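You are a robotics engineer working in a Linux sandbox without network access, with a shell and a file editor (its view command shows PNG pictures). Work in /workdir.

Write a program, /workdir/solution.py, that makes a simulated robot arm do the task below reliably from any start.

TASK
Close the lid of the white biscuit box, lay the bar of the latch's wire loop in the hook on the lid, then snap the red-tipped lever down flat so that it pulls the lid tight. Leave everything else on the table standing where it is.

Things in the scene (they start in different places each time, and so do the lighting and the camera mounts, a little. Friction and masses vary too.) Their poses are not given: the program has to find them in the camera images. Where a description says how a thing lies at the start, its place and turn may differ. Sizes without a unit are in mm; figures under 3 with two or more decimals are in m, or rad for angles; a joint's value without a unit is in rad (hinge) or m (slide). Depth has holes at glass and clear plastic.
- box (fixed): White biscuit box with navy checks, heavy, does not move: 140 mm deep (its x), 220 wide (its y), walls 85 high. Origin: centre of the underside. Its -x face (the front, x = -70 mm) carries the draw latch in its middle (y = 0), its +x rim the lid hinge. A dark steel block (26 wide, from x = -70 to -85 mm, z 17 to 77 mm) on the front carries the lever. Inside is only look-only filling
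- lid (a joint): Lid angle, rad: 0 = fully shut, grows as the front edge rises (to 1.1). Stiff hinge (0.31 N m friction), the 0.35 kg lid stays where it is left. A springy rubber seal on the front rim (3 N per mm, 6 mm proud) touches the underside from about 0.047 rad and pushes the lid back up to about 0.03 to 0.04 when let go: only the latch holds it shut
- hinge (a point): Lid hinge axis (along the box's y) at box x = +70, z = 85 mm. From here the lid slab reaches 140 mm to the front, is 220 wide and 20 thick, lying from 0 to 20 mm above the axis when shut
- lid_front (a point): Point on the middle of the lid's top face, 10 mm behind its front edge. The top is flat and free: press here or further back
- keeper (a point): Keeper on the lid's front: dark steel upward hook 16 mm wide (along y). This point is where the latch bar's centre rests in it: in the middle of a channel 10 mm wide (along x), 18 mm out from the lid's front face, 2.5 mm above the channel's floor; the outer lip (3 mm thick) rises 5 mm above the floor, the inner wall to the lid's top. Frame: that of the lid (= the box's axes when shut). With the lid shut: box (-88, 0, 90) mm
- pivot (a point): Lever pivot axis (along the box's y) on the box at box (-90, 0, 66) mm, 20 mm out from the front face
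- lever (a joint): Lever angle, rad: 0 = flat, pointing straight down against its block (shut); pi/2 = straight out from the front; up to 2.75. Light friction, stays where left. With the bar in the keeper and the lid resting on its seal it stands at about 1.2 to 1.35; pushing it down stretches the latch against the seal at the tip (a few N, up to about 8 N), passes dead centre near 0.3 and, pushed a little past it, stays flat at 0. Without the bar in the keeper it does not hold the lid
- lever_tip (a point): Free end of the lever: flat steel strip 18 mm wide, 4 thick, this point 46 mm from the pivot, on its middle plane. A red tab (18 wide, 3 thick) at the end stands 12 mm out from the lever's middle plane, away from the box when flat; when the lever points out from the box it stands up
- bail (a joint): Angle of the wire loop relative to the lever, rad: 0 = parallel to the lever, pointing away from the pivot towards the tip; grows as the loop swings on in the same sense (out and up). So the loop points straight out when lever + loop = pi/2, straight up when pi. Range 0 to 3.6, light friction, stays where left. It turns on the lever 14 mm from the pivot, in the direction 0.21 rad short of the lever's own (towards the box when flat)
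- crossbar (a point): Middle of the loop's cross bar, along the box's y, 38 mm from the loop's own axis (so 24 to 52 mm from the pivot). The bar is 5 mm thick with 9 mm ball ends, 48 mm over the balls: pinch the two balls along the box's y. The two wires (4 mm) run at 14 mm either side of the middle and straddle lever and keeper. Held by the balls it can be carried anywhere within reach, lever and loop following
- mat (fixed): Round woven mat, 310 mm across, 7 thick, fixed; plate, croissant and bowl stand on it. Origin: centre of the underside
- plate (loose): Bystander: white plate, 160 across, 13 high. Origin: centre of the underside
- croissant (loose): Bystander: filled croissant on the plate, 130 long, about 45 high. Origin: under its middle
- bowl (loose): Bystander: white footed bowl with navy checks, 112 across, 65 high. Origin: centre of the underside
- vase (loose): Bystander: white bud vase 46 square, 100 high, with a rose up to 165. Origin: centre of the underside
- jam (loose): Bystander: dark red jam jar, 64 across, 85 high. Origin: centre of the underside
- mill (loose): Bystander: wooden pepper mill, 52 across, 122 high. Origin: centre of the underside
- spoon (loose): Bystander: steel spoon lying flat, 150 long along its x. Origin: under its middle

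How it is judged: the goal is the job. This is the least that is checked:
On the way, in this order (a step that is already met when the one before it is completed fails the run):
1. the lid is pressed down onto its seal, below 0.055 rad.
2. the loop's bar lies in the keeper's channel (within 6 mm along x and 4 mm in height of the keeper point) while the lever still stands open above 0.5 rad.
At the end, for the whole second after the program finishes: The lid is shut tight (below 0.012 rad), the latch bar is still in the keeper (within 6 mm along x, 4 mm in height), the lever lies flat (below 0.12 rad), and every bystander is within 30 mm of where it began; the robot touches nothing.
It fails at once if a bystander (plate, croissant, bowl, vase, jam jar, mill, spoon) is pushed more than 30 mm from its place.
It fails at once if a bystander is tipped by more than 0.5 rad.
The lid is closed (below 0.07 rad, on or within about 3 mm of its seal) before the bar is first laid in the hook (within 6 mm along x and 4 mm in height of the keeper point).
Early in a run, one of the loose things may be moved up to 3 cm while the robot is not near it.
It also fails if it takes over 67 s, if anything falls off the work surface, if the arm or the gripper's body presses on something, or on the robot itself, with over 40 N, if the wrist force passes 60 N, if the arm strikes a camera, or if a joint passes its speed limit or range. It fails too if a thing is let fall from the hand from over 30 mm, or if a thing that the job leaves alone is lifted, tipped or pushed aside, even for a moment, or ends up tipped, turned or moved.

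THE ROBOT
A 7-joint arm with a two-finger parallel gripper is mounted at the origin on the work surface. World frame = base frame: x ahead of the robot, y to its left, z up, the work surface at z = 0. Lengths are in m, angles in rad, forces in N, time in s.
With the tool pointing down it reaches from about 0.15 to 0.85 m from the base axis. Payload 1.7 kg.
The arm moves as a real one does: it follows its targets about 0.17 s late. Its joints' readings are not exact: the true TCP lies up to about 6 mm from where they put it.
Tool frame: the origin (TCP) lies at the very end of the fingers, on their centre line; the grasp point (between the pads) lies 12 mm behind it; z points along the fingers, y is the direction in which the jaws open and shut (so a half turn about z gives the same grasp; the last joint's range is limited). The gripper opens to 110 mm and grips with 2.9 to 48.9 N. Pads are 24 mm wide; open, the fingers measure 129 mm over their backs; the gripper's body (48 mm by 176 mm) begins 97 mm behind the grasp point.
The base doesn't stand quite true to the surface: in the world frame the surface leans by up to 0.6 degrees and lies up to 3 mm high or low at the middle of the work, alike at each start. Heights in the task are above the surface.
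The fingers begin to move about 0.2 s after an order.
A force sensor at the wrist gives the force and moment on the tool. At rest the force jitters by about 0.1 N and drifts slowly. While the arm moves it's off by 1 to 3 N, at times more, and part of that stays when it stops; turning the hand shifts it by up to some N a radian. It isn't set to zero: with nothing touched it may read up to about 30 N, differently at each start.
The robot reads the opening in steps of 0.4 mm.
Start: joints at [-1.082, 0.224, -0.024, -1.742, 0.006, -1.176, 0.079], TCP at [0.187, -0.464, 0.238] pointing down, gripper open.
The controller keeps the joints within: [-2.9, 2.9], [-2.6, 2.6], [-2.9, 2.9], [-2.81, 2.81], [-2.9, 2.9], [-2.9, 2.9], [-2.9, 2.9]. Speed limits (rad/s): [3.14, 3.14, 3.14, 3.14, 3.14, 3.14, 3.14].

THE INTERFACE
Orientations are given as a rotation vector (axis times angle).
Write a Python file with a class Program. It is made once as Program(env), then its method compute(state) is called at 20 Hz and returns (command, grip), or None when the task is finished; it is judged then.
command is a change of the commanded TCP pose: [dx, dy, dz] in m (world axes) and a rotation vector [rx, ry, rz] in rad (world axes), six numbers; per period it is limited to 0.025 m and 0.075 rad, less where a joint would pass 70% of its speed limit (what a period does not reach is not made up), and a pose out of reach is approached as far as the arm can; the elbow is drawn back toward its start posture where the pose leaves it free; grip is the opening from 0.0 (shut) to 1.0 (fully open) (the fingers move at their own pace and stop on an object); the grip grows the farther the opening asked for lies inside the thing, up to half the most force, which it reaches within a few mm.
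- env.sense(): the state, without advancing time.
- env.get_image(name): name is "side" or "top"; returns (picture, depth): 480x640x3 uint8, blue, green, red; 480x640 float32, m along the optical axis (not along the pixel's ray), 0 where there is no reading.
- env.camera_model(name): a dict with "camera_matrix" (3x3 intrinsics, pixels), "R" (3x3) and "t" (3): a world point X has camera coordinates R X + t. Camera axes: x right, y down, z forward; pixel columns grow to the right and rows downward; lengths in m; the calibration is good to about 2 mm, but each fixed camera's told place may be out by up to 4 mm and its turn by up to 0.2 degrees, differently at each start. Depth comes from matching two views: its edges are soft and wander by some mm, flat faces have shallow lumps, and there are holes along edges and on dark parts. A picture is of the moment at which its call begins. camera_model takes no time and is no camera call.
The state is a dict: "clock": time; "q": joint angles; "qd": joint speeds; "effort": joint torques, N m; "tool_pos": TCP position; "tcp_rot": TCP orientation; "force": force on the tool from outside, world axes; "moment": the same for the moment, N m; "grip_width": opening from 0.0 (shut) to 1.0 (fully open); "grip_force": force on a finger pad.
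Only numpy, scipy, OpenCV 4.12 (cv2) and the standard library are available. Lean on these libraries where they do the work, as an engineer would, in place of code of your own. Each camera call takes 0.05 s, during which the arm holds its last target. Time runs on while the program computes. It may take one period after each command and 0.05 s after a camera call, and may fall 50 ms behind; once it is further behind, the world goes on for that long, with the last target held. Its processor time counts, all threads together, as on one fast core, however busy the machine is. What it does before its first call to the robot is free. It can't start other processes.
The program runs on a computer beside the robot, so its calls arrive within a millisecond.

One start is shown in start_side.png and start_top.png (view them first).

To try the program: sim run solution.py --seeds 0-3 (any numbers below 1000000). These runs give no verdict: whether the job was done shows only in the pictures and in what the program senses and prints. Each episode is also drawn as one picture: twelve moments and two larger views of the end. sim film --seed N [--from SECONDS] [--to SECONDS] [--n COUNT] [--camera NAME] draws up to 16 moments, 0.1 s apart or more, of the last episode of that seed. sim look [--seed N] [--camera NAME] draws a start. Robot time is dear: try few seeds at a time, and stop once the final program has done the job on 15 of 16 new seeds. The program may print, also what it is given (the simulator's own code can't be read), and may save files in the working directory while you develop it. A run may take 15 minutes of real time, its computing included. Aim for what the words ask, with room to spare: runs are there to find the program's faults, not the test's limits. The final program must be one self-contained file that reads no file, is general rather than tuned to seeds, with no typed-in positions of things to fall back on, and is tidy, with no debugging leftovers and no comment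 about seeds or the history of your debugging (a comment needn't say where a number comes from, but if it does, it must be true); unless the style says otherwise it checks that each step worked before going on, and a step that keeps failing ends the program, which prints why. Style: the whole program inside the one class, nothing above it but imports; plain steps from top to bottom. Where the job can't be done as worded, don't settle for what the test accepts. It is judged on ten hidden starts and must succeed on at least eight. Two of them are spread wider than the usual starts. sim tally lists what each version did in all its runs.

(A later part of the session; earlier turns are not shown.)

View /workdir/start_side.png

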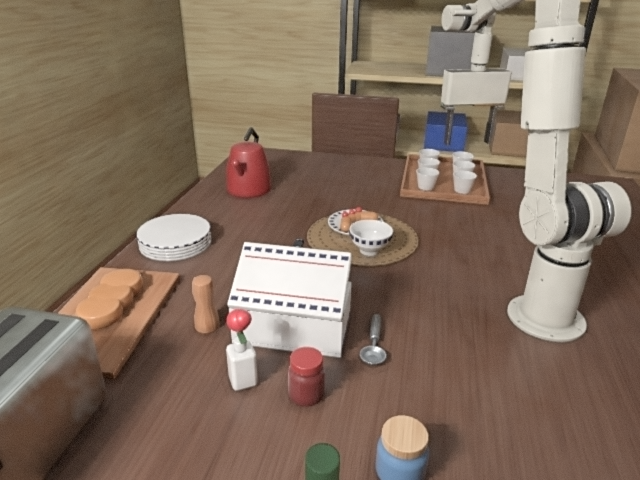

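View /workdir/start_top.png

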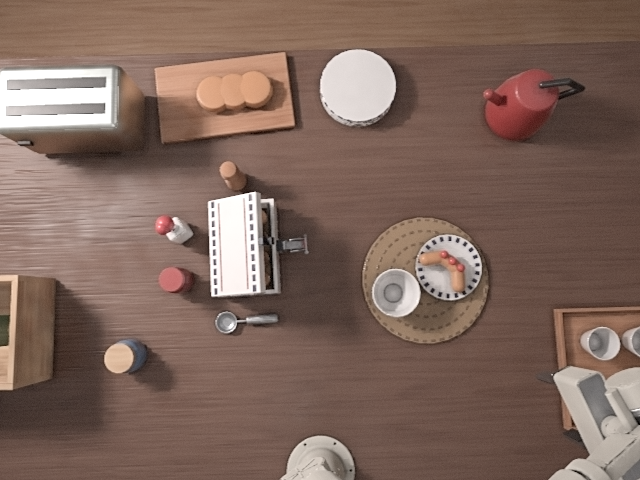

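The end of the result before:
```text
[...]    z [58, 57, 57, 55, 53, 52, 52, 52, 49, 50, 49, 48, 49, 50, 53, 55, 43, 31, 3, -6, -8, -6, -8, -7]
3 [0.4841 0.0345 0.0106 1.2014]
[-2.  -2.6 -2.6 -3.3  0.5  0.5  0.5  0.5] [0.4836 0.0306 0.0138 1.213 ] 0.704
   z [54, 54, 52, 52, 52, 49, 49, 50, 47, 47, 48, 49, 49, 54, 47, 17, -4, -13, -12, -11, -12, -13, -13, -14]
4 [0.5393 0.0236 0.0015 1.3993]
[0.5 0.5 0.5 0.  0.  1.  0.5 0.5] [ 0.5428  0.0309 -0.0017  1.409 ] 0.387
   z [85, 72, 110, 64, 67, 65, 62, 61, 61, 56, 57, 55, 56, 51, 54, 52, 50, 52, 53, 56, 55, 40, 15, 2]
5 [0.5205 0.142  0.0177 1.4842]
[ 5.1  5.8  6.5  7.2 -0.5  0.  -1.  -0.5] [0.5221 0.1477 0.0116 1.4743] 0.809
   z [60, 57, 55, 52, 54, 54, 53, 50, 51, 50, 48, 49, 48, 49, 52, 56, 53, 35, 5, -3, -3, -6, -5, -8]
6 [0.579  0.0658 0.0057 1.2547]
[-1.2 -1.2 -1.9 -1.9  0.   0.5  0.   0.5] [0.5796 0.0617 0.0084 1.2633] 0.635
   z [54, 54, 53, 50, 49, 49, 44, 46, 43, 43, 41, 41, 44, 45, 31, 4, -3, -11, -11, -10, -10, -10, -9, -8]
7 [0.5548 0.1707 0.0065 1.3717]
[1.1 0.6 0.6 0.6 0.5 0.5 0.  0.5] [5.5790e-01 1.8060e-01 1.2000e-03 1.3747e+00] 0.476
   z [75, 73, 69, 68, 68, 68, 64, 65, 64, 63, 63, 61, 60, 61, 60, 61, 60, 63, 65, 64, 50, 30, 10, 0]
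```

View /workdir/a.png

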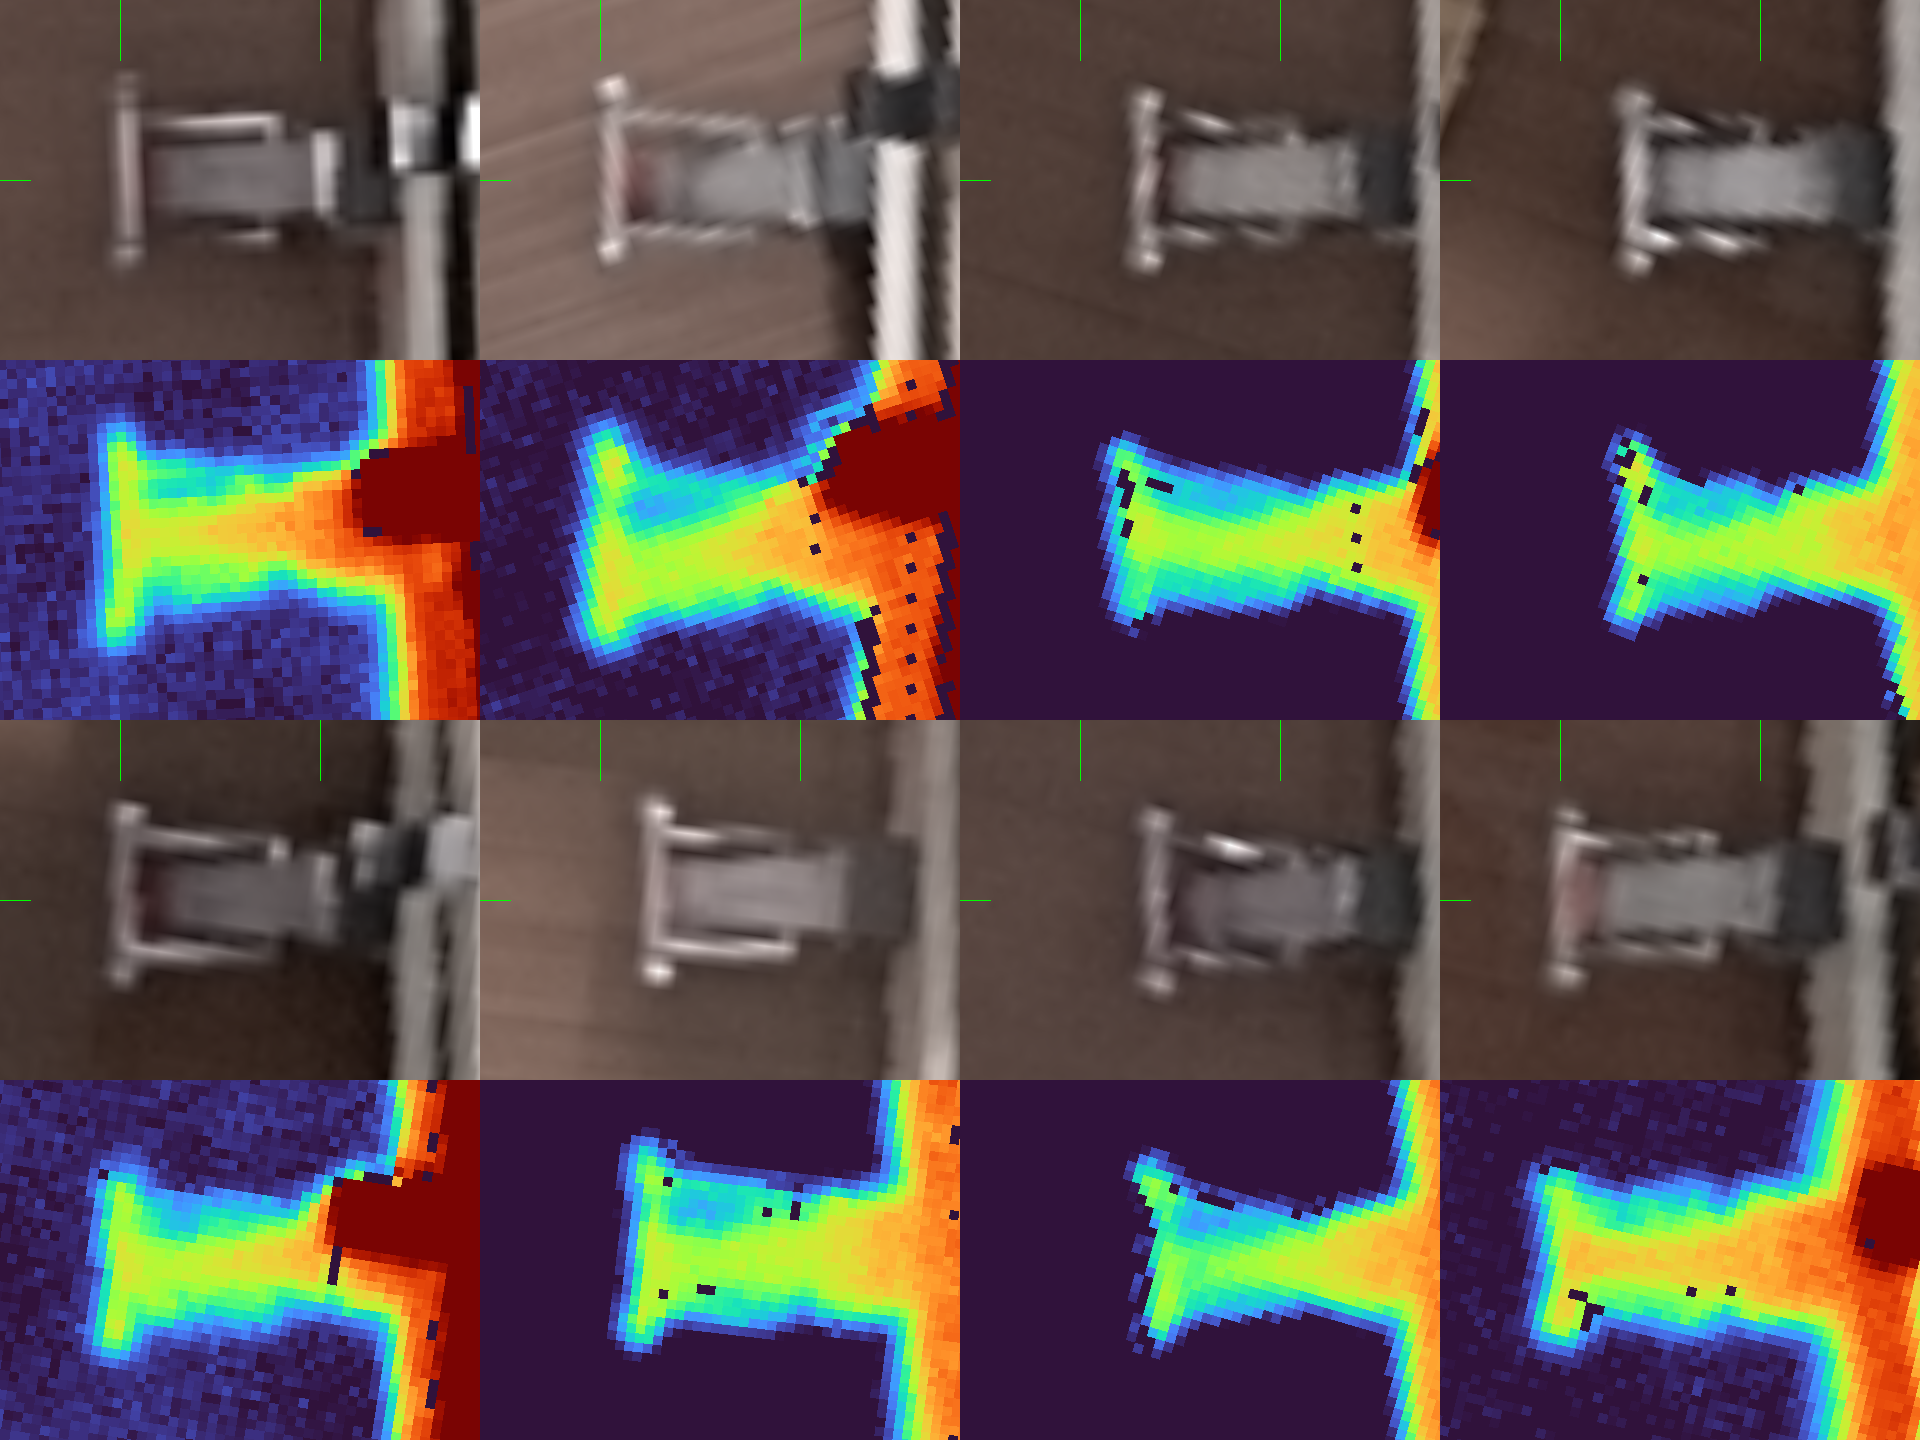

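```bash
cd /workdir; cat > solution.py <<'E'
import cv2
import numpy as np
from scipy import ndimage
from scipy.spatial.transform import Rotation


class Program:
    DT = 0.05
    STROKE = 0.110
    HALF_PAD = 0.012
    PAD_DEPTH = 0.012
    PIVOT = np.array([-0.090, 0.0, 0.066])

    def __init__(self, env):
        self.env = env
        self.steps = self.run()

    def compute(self, state):
        self.state = state
        try:
            return next(self.steps, None)
        except RuntimeError as reason:
            print("Stopped:", reason)
            return None

    def run(self):
        self.pos = np.array(self.state["tool_pos"])
        self.rot = Rotation.from_rotvec(self.state["tcp_rot"])
        self.grip = 0.0
        self.look()
        self.box, ang = self.find_box()
        print(self.box, ang)
        edge = np.array([self.HALF_PAD, 0, 0])
        self.down = self.hand(0)
        start = self.on_lid(ang + 0.2, 0.122) + edge
        over = start.copy(); over[2] = max(start[2] + 0.02, 0.24)
        yield from self.move(over, 0.35, self.down)
        yield from self.move(start, 0.1)
        yield from self.follow([self.on_lid(a, 0.122) + edge for a in np.linspace(ang + 0.2, 0.15, 20)], 0.06)
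        yield from self.wait(0.5)
        self.mark('press')
        yield from self.touch([0, 0, -1], 0.03, 22, 0.008)
        yield from self.wait(0.5)
        self.mark('up')
        yield from self.move(self.here() + [0, 0, 0.012], 0.01)
        yield from self.move([-0.06, 0, 0.17], 0.15)
        yield from self.move([-0.30, 0.06, 0.22], 0.3)
        yield from self.wait(0.3)
        self.look()
        self.grip = 0.075 / self.STROKE
        yield from self.move([-0.11, 0, 0.15], 0.3)
        yield from self.move([-0.10, 0, 0.095], 0.1)
        yield from self.wait(0.5)
        self.mark('front')
        yield from self.touch([1, 0, 0], 0.035, 5, 0.008)
        yield from self.wait(0.5)
        x = self.here()[0] + 0.082
        print('dx', x)
        self.mark('back')
        yield from self.move([-0.10 + x, 0, 0.095], 0.02)
        yield from self.move([-0.14 + x, 0, 0.095], 0.1)
        yield from self.move([-0.14 + x, 0, 0.048], 0.06)
        yield from self.wait(0.5)
        self.mark('y+')
        yield from self.touch([0, 1, 0], 0.03, 4, 0.008)
        yield from self.wait(0.5)
        y1 = self.here()[1]
        yield from self.move([-0.14 + x, y1 - 0.013, 0.048], 0.03)
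        yield from self.wait(0.5)
        self.mark('y-')
        yield from self.touch([0, -1, 0], 0.03, 4, 0.008)
        yield from self.wait(0.5)
        y2 = self.here()[1]
        print(y1, y2)
        y = (y1 + y2) / 2
        yield from self.move([-0.14 + x, y, 0.048], 0.03)
        self.mark('grip')
        self.grip = 0.044 / self.STROKE
        yield from self.wait(1.5)
        self.mark('end')

    def mark(self, name):
        pass

    # Frames

    def turn(self):
        return Rotation.from_rotvec([0, 0, self.box[3]])

    def to_world(self, points):
        return np.asarray(points) @ self.turn().as_matrix().T + self.box[:3]

    def to_box(self, points):
        return (np.asarray(points) - self.box[:3]) @ self.turn().as_matrix()

    def here(self):
        return self.to_box(self.state["tool_pos"])

    def force(self):
        return self.turn().inv().apply(self.state["force"])

    def hand(self, lean):
        options = [self.turn() * Rotation.from_euler("xzy", [np.pi, spin, -lean]) for spin in (0, np.pi)]
        return min(options, key=lambda r: (r * self.rot.inv()).magnitude())

    @staticmethod
    def on_lid(angle, r, y=0.0):
        r, y = np.broadcast_arrays(r, y)
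        c, s = np.cos(angle), np.sin(angle)
        return np.stack([0.070 - r * c + 0.020 * s, y, 0.085 + r * s + 0.020 * c], -1)

    # Motion

    def command(self, point, rot=None):
        pos, rot = self.to_world(point), self.rot if rot is None else rot
        change = np.r_[pos - self.pos, (rot * self.rot.inv()).as_rotvec()]
        self.pos, self.rot = pos, rot
        return change, self.grip

    def wait(self, seconds):
        for _ in range(round(seconds / self.DT)):
            yield np.zeros(6), self.grip

    def follow(self, points, speed, rot=None):
        path = np.vstack([self.to_box(self.pos), points])
        along = np.r_[0, np.cumsum(np.linalg.norm(np.diff(path, axis=0), axis=1))]
        first = self.rot
        swing = np.zeros(3) if rot is None else (rot * first.inv()).as_rotvec()
        count = int(max(along[-1] / speed, np.linalg.norm(swing) / 0.7, 0.3) / self.DT) + 1
        for share in (1 - np.cos(np.linspace(0, np.pi, count + 1)[1:])) / 2:
            point = [np.interp(share * along[-1], along, axis) for axis in path.T]
            yield self.command(point, Rotation.from_rotvec(share * swing) * first)

    def move(self, point, speed, rot=None):
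        yield from self.follow([point], speed, rot)

    def touch(self, direction, reach, limit, speed):
        direction = np.array(direction, float)
        zero = self.force()
        for _ in range(int(reach / speed / self.DT)):
            yield self.command(self.to_box(self.pos) + direction * speed * self.DT)
            if (zero - self.force()) @ direction > limit:
                return True
        return False

    # Vision

    def look(self, frames=3):
        self.camera = self.env.camera_model("top")
        shots = [self.env.get_image("top") for _ in range(frames)]
        self.picture = np.mean([shot[0] for shot in shots], axis=0, dtype=np.float32)
        depths = np.array([shot[1] for shot in shots])
        depth = depths.sum(0) / np.maximum((depths > 0).sum(0), 1)
        depth[depth == 0] = np.nan
        row, column = np.indices(depth.shape)
        rotation = self.camera["R"]
        self.eye = -self.camera["t"] @ rotation
        self.rays = np.dstack([column, row, np.ones_like(row)]) @ (np.linalg.inv(self.camera["camera_matrix"]).T @ rotation)
        self.cloud = self.eye + self.rays * depth[..., None]

    def find_box(self):
        darkest, brightest = self.picture.min(2), self.picture.max(2)
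        height = self.cloud[..., 2]
        mask = (darkest > 0.72 * brightest) & (darkest > 110) & (height > 0.095) & (height < 0.25)
        mask = ndimage.binary_fill_holes(ndimage.binary_closing(mask, np.ones((3, 3))))
        labels, count = ndimage.label(ndimage.binary_opening(mask, np.ones((5, 5))))
        for i in range(1, count + 1):
            r = labels == i
            if r.sum() < 1000: continue
            p = self.cloud[ndimage.binary_erosion(r, iterations=5) & np.isfinite(height)]
            c = p.mean(0)
            n = np.linalg.svd(p - c, full_matrices=False)[2][2]; n *= np.sign(n[2])
            ang = np.arccos(n[2])
            if ang < .2: continue
            self.box = np.array([0, 0, 0, np.arctan2(n[1], n[0])])
            near = (np.abs(height) < .015) & (np.linalg.norm(self.cloud[..., :2] - c[:2], axis=2) < .25)
            z0 = np.median(height[near])
            r = (c[2] - z0 - .085 - .02 * np.cos(ang)) / np.sin(ang)
            self.box[:3] = c - self.to_world(self.on_lid(ang, r))
            return self.box, ang
E
cat > tail.py <<'E'


import pickle
_Base = Program
class Program(_Base):
    def __init__(s, env):
        super().__init__(env); s.log=[]; s.looks=[]; s.marks=[]; s.tag=None
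    def look(s,*a,**k):
        r=super().look(*a,**k)
        s.looks.append(dict(picture=s.picture,cloud=s.cloud.astype('f4'),camera=s.camera,t=s.state['clock']))
        return r
    def mark(s,n): s.marks.append((n,s.state['clock']))
    def compute(s, st):
        if s.tag is None: s.tag='%d'%abs(st['force'][0]*1000//500*1000+st['force'][1]*1000//500); print('tag',s.tag)
        out=super().compute(st)
        if hasattr(s,'box'): s.log.append(dict(st,cmd=s.pos.copy(),crot=s.rot.as_rotvec(),box=np.array(s.box),grip=s.grip))
        if out is None or st['clock']>66.8:
            pickle.dump(dict(log=s.log,looks=s.looks,marks=s.marks),open(f'/workdir/logs/{s.tag}.pk','wb'))
        return out
E
mkdir -p logs; cat solution.py tail.py > dev.py; sim run dev.py --seeds 0; ls pics logs
```

```text
seed 0: ran (33.65 s)
  peaks (forces smoothed over 0.04 s; joint_speed as a share of its limit): {'wrist_N': 35.1, 'joint_speed': 0.61}
  printed:
    tag 17034
    [4.88303711e-01 4.53838528e-02 5.91990275e-04 1.20141315e+00] 0.7044603384575521
    dx 0.0021235584580622385
    0.03133005953578331 -0.010276165773552672
seed 0 drawn, picture: /workdir/pics/film_9_0.png
1 run
logs:
17034.pk

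pics:
film_9_0.png
look_1.png
look_2.png
look_3.png
look_4.png
look_5.png
look_6.png
```

```bash
cd /workdir; cat > plot.py <<'E'
import pickle,sys,cv2,numpy as np
from scipy.spatial.transform import Rotation as R
d=pickle.load(open(f'logs/{sys.argv[1]}.pk','rb'));L=d['log']
t0,t1=(float(sys.argv[2]),float(sys.argv[3])) if len(sys.argv)>3 else (0,99)
f0=L[0]['force']
L=[l for l in L if t0<=l['clock']<=t1]
box=L[-1]['box'];M=R.from_rotvec([0,0,box[3]]).as_matrix()
t=np.array([l['clock'] for l in L]);g=lambda k:np.array([l[k] for l in L])
p=(g('tool_pos')-box[:3])@M*1000;c=(g('cmd')-box[:3])@M*1000;f=(g('force')-f0)@M
if len(sys.argv)>4:
    for i in range(0,len(t),int(sys.argv[4])): print('%.2f'%t[i],p[i].round(1),(c-p)[i].round(1),f[i].round(1),round(L[i]['grip_width']*110,1),round(L[i]['grip_force'],1))
    sys.exit()
def panel(Y,name,lim=None):
    im=np.full((300,1800,3),255,np.uint8);lo,hi=lim or (Y.min(),Y.max()+1e-6)
    X=(t-t[0])/(t[-1]-t[0])*1740+50;yy=lambda y:290-(y-lo)/(hi-lo)*280
    for s in range(int(t[0])+1,int(t[-1])+1):
        x=int(np.interp(s,t,X));cv2.line(im,(x,0),(x,300),(230,230,230));cv2.putText(im,str(s),(x,298),0,.4,(0,0,0))
    for v in np.linspace(lo,hi,9):
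        cv2.line(im,(50,int(yy(v))),(1800,int(yy(v))),(220,220,220));cv2.putText(im,'%.1f'%v,(0,int(yy(v))),0,.4,(0,0,0))
    for k in range(Y.shape[1]): cv2.polylines(im,[np.c_[X,yy(Y[:,k])].astype(np.int32)],False,[(0,0,255),(0,160,0),(255,0,0)][k],1,cv2.LINE_AA)
    cv2.putText(im,name,(60,20),0,.6,(0,0,0));return im
cv2.imwrite('a.png',np.vstack([panel(p,'pos',(-160,160)),panel(c-p,'cmd-pos',(-8,8)),panel(f,'force',(-12,20)),panel(np.c_[g('grip_width')*110,g('grip_force')],'grip',(0,80))]))
print(d['marks'])
E
python3 plot.py 17034
```

View /workdir/a.png

View /workdir/pics/film_9_0.png

```text
[('press', 4.55), ('up', 7.4), ('front', 12.85), ('back', 17.45), ('y+', 20.7), ('y-', 25.85), ('grip', 30.85), ('end', 32.35)]
```

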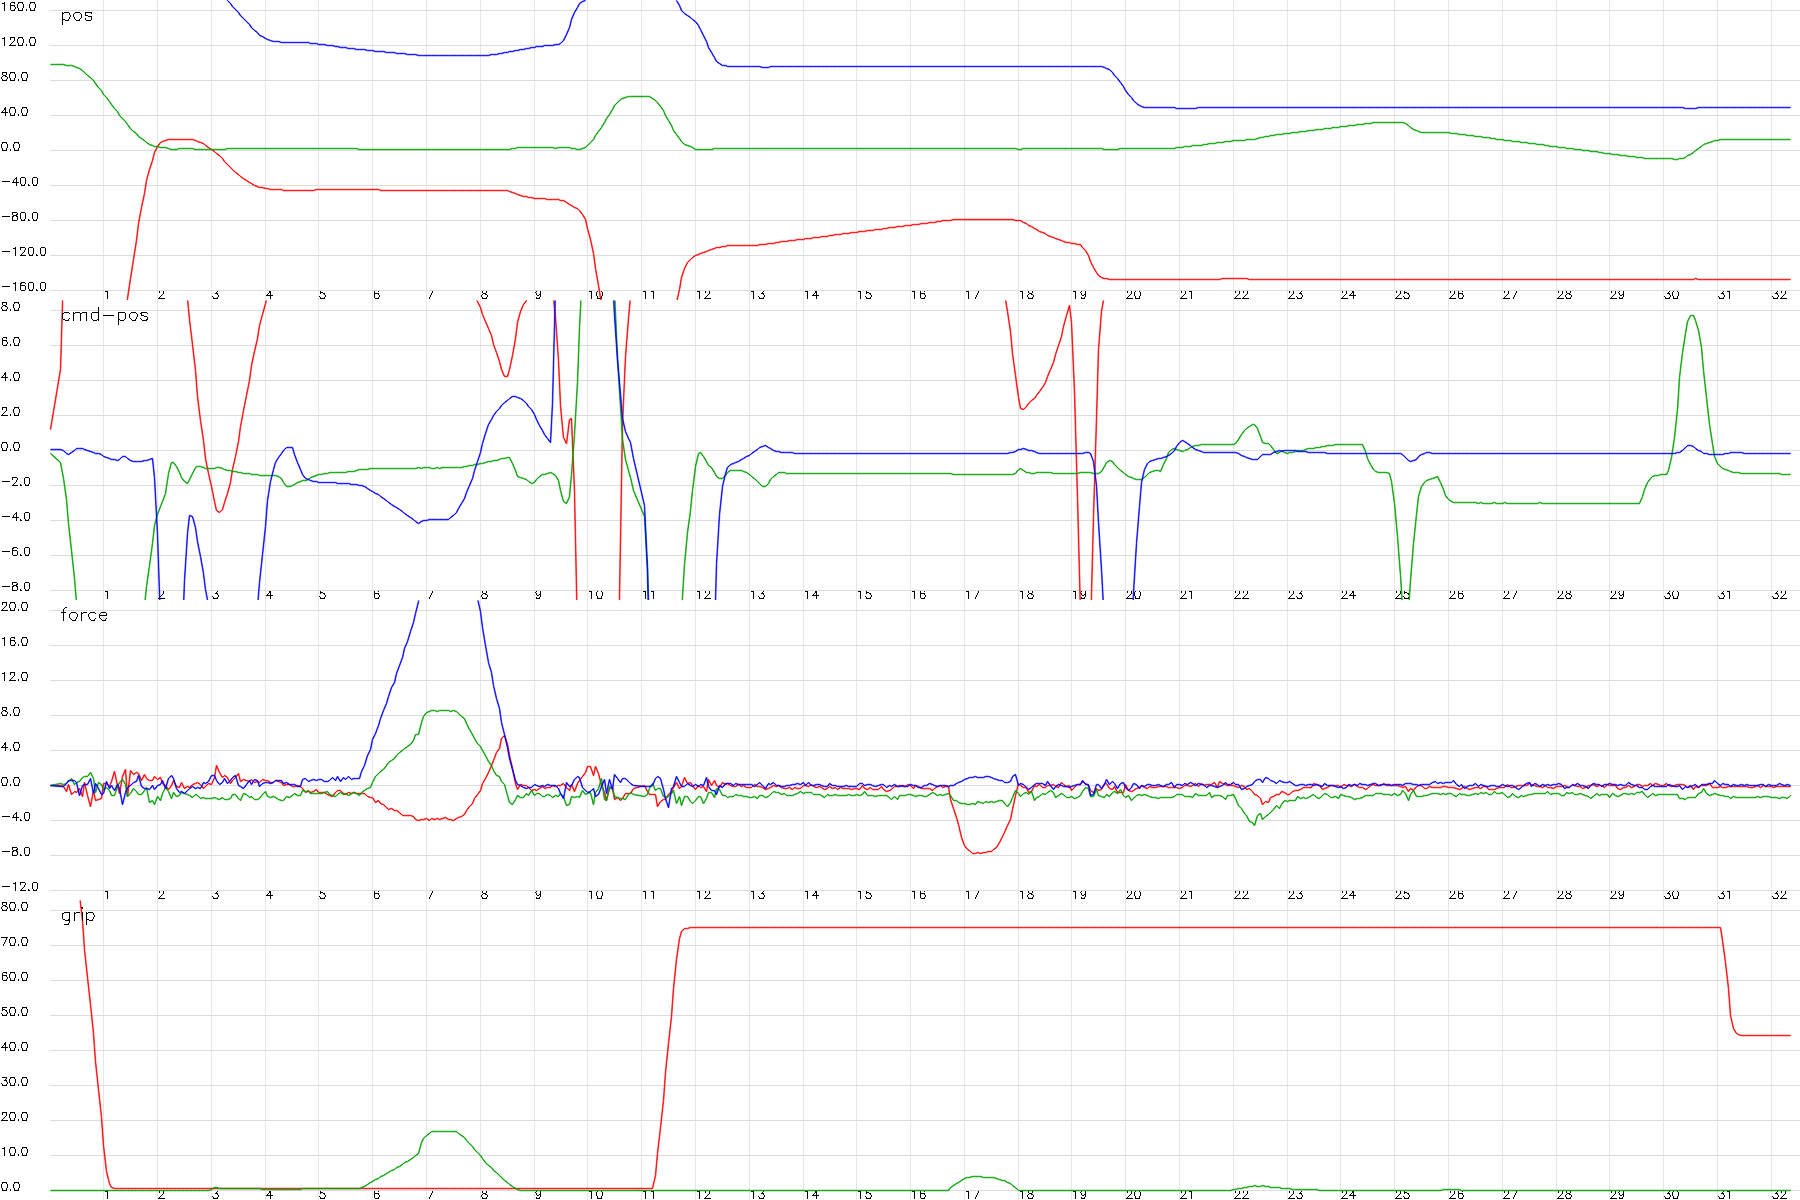

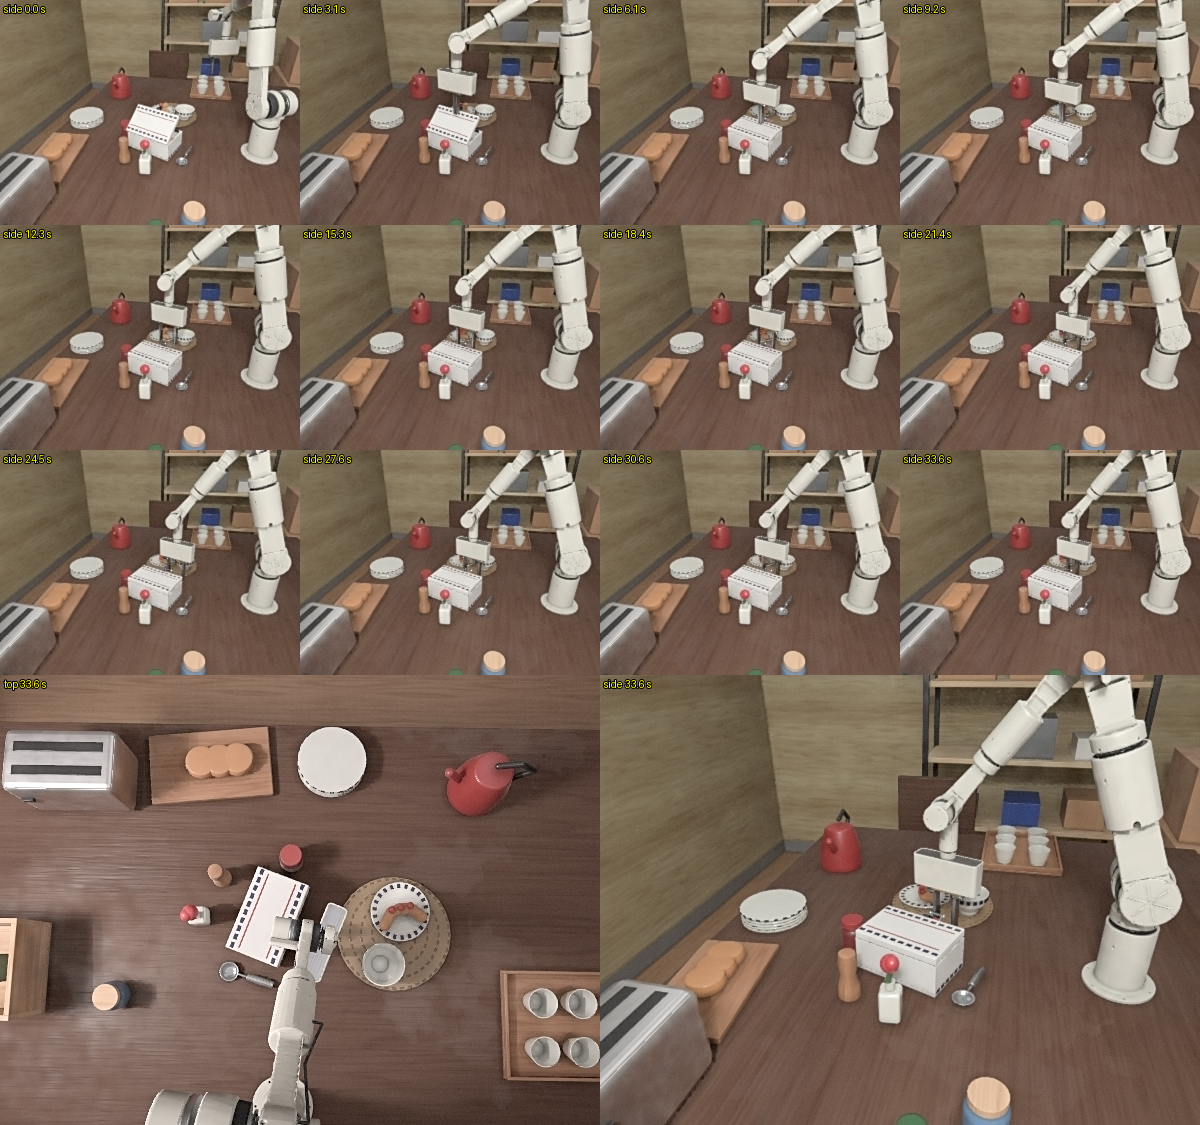

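```bash
cd /workdir; python3 plot.py 17034 5.4 8.8 2; python3 plot.py 17034 16.4 18.2 1; python3 plot.py 17034 21.8 23 2; python3 -c "
import pickle,cv2,numpy as np
d=pickle.load(open('logs/17034.pk','rb'));l=d['looks'][1]
z=cv2.applyColorMap(np.clip((np.nan_to_num(l['cloud'][...,2])-.04)/0.08*255,0,255).astype(np.uint8),cv2.COLORMAP_TURBO)
cv2.imwrite('a.png',cv2.resize(np.hstack([l['picture'].astype('u1')[150:350,200:450],z[150:350,200:450]]),None,fx=3.5,fy=3.5,interpolation=cv2.INTER_CUBIC))"
```

View /workdir/a.png

```text
5.40 [-45.5   1.3 117.7] [ 9.9 -1.3 -1.9] [-0.6 -0.9  0.5] 0.4 0.3
5.50 [-45.5   1.3 116.9] [ 9.8 -1.3 -1.9] [-1.  -1.   0.6] 0.4 0.3
5.60 [-45.4   1.2 116.2] [ 9.8 -1.2 -2. ] [-0.9 -1.   0.7] 0.4 0.3
5.70 [-45.4   1.2 115.4] [ 9.7 -1.2 -2. ] [-0.9 -1.   0.7] 0.4 0.3
5.80 [-45.4   1.1 114.6] [ 9.7 -1.1 -2. ] [-1.  -0.8  1.5] 0.4 0.8
5.90 [-45.5   1.1 114. ] [ 9.8 -1.1 -2.2] [-1.4 -0.4  3.3] 0.4 1.6
6.00 [-45.6   1.1 113.4] [ 9.9 -1.1 -2.4] [-1.4  0.3  5.2] 0.4 2.5
6.10 [-45.7   1.1 112.8] [10.  -1.1 -2.6] [-1.7  1.3  6.8] 0.4 3.4
6.20 [-45.8   1.1 112.2] [10.1 -1.1 -2.8] [-2.3  1.8  8.5] 0.4 4.2
6.30 [-45.9   1.  111.6] [10.3 -1.  -3. ] [-2.8  2.6 10.1] 0.4 5.1
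6.40 [-46.   1. 111.] [10.3 -1.  -3.2] [-2.9  3.  11.8] 0.4 5.9
6.50 [-46.1   1.  110.4] [10.5 -1.  -3.4] [-3.1  3.7 13.7] 0.4 6.8
6.60 [-46.2   1.  109.8] [10.6 -1.  -3.6] [-3.5  4.2 15.6] 0.4 7.7
6.70 [-46.3   1.  109.2] [10.6 -1.  -3.8] [-3.4  4.6 17.6] 0.4 8.7
6.80 [-46.4   1.  108.7] [10.7 -1.  -4.1] [-4.   5.7 19.6] 0.4 9.8
6.90 [-46.4   1.  108.3] [10.8 -1.  -4.1] [-3.9  7.1 27.2] 0.4 13.5
7.00 [-46.5   1.  108.2] [10.8 -1.  -4. ] [-3.9  8.3 31.2] 0.4 15.6
7.10 [-46.4   1.  108.2] [10.8 -1.  -4. ] [-3.8  8.5 33.1] 0.4 16.6
7.20 [-46.5   1.  108.2] [10.8 -1.  -4. ] [-3.8  8.4 33.2] 0.4 16.6
7.30 [-46.5   1.  108.2] [10.8 -1.  -4. ] [-3.9  8.5 33.4] 0.4 16.7
7.40 [-46.5   1.  108.2] [10.8 -1.  -4. ] [-4.   8.5 33.6] 0.4 16.8
7.50 [-46.5   1.  108.2] [10.7 -1.  -3.7] [-4.   8.5 33.5] 0.4 16.7
7.60 [-46.5   1.  108.2] [10.4 -1.  -3.4] [-3.8  8.2 32.5] 0.4 16.2
7.70 [-46.5   1.  108.2] [10.  -1.  -2.8] [-3.3  7.6 30.1] 0.4 15.1
7.80 [-46.5   1.  108.3] [ 9.5 -0.9 -2. ] [-2.4  6.3 26.8] 0.4 13.4
7.90 [-46.5   1.  108.3] [ 8.8 -0.9 -1.2] [-1.5  5.3 23.1] 0.4 11.6
8.00 [-46.5   1.  108.4] [ 8.1 -0.8 -0.2] [-0.6  4.4 19.8] 0.4 9.9
8.10 [-46.5   1.  108.4] [ 7.4 -0.7  1. ] [ 0.8  3.4 16. ] 0.4 8.0
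8.20 [-46.5   1.1 108.8] [ 6.5 -0.6  1.8] [ 2.3  2.2 12.8] 0.4 6.4
8.30 [-46.4   1.1 109.7] [ 5.6 -0.6  2.2] [3.7 1.1 9.9] 0.4 5.0
8.40 [-46.3   1.1 110.6] [ 4.6 -0.5  2.6] [5.3 0.4 7.1] 0.4 3.5
8.50 [-46.8   1.1 111.6] [ 4.2 -0.4  2.9] [ 4.7 -1.2  4.3] 0.4 2.2
8.60 [-48.7   1.5 112.6] [ 5.4 -0.8  3. ] [ 1.9 -2.2  1.8] 0.4 1.1
8.70 [-51.4   2.3 113.7] [ 7.3 -1.5  3. ] [-0.5 -1.2  0.1] 0.4 0.0
8.80 [-53.1   2.5 114.9] [ 8.3 -1.6  2.8] [-0.  -1.4 -0.3] 0.4 0.0
16.40 [-82.7   1.4  95.2] [11.5 -1.4 -0.2] [-0.6 -0.8  0.1] 75.1 0.0
16.45 [-82.3   1.4  95.2] [11.5 -1.4 -0.2] [-0.5 -1.  -0.1] 75.1 0.0
16.50 [-81.9   1.4  95.2] [11.5 -1.4 -0.2] [-0.1 -1.3 -0.1] 75.1 0.0
16.55 [-81.5   1.4  95.2] [11.5 -1.4 -0.2] [-0.1 -1.1 -0.1] 75.1 0.0
16.60 [-81.1   1.4  95.2] [11.5 -1.4 -0.2] [-0.3 -1.2 -0. ] 75.1 0.0
16.65 [-80.7   1.4  95.2] [11.5 -1.4 -0.2] [-0.2 -1.1 -0.1] 75.1 0.0
16.70 [-80.3   1.4  95.2] [11.5 -1.4 -0.2] [-0.1 -0.9 -0.2] 75.1 0.0
16.75 [-80.    1.4  95.2] [11.6 -1.4 -0.2] [-1.6 -1.2 -0.1] 75.1 0.8
16.80 [-80.    1.4  95.2] [12.  -1.4 -0.2] [-2.7 -1.8 -0. ] 75.1 1.3
16.85 [-80.    1.4  95.2] [12.4 -1.4 -0.2] [-3.7 -1.8  0.1] 75.1 1.8
16.90 [-80.    1.4  95.2] [12.8 -1.4 -0.2] [-4.5 -2.   0.3] 75.1 2.2
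16.95 [-79.9   1.4  95.2] [12.7 -1.4 -0.2] [-6.  -2.1  0.4] 75.1 2.8
17.00 [-79.9   1.4  95.2] [12.7 -1.4 -0.2] [-6.9 -2.2  0.6] 75.1 3.3
17.05 [-79.9   1.4  95.2] [12.7 -1.4 -0.2] [-7.4 -2.2  0.8] 75.1 3.5
17.10 [-79.9   1.4  95.2] [12.7 -1.4 -0.2] [-7.5 -2.2  0.9] 75.1 3.7
17.15 [-79.9   1.4  95.2] [12.7 -1.4 -0.2] [-7.9 -2.1  0.9] 75.1 3.7
17.20 [-79.9   1.4  95.2] [12.7 -1.4 -0.2] [-7.8 -2.2  0.9] 75.1 3.8
17.25 [-79.9   1.4  95.2] [12.7 -1.4 -0.2] [-7.7 -1.9  0.9] 75.1 3.7
17.30 [-79.9   1.4  95.2] [12.7 -1.4 -0.2] [-7.8 -2.   0.9] 75.1 3.7
17.35 [-79.9   1.4  95.2] [12.7 -1.4 -0.2] [-7.7 -2.1  0.8] 75.1 3.7
17.40 [-79.9   1.4  95.2] [12.7 -1.4 -0.2] [-7.7 -1.9  1. ] 75.1 3.7
17.45 [-79.9   1.4  95.2] [12.6 -1.4 -0.2] [-7.6 -2.   0.9] 75.1 3.7
17.50 [-79.9   1.4  95.2] [12.4 -1.4 -0.2] [-7.6 -1.9  0.9] 75.1 3.6
17.55 [-79.9   1.4  95.2] [12.  -1.4 -0.2] [-7.4 -2.   0.8] 75.1 3.6
17.60 [-79.9   1.4  95.2] [11.4 -1.4 -0.2] [-7.1 -1.9  0.7] 75.1 3.4
17.65 [-79.9   1.4  95.2] [10.8 -1.4 -0.2] [-6.5 -1.7  0.5] 75.1 3.1
17.70 [-79.9   1.4  95.2] [10.  -1.4 -0.2] [-5.9 -1.7  0.5] 75.1 2.8
17.75 [-79.9   1.4  95.2] [ 9.  -1.4 -0.2] [-5.4 -2.1  0.3] 75.1 2.6
17.80 [-79.9   1.4  95.2] [ 7.9 -1.4 -0.2] [-4.6 -2.5  0.3] 75.1 2.2
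17.85 [-79.9   1.4  95.2] [ 6.8 -1.4 -0.2] [-4.  -2.   0.3] 75.1 2.0
17.90 [-79.9   1.4  95.1] [ 5.5 -1.4 -0.1] [-2.8 -1.4  1. ] 75.1 1.4
17.95 [-80.    1.3  95.1] [ 4.2 -1.3 -0.1] [-1.2 -0.6  1.3] 75.1 0.6
18.00 [-80.2   1.1  95. ] [ 3.  -1.1  0. ] [ 0.2 -1.  -0.1] 75.1 0.0
18.05 [-81.   1.  95.] [ 2.3 -1.   0. ] [-0.  -1.3  0.2] 75.1 0.0
18.10 [-82.5   1.2  94.9] [ 2.3 -1.2  0.1] [-0.3 -0.9  0. ] 75.1 0.0
18.15 [-84.2   1.3  95. ] [ 2.5 -1.3  0. ] [-0.2 -0.9 -0.3] 75.1 0.0
18.20 [-86.    1.3  95. ] [ 2.7 -1.3 -0. ] [-0.8 -1.1 -0.6] 75.1 0.0
21.80 [-147.4    8.9   48.2] [ 9.5  0.3 -0.2] [ 0.1 -1.4 -0.1] 75.1 0.0
21.90 [-147.4    9.7   48.2] [ 9.5  0.3 -0.2] [-0.1 -1.3  0.1] 75.1 0.0
22.00 [-147.3   10.5   48.2] [ 9.4  0.3 -0.2] [-0.  -1.   0.2] 75.1 0.0
22.10 [-147.1   11.    48.2] [ 9.3  0.6 -0.2] [-0.3 -2.3  0. ] 75.1 0.4
22.20 [-147.3   11.3   48.4] [ 9.4  1.1 -0.4] [-0.2 -3.2 -0.4] 75.1 0.7
22.30 [-147.5   11.8   48.5] [ 9.6  1.4 -0.5] [-0.4 -4.1 -0.1] 75.1 1.0
22.40 [-147.8   12.5   48.6] [ 9.9  1.5 -0.6] [-1.1 -4.6  0.4] 75.1 1.2
22.50 [-148.1   14.    48.4] [10.2  0.8 -0.4] [-1.6 -3.2  0.7] 75.1 0.9
22.60 [-148.1   15.2   48.3] [10.2  0.4 -0.3] [-1.9 -3.6  0.9] 75.1 1.1
22.70 [-148.    16.1   48.2] [10.2  0.3 -0.2] [-1.4 -3.2  0.6] 75.1 0.8
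22.80 [-148.    17.4   48.1] [10.1 -0.2 -0.1] [-1.1 -2.3  0.2] 75.1 0.6
22.90 [-147.9   18.1   48.1] [10.  -0.1 -0.1] [-0.8 -2.2  0.4] 75.1 0.5
23.00 [-147.8   19.    48. ] [ 9.9 -0.2 -0. ] [-1.1 -1.9  0.3] 75.1 0.4
```

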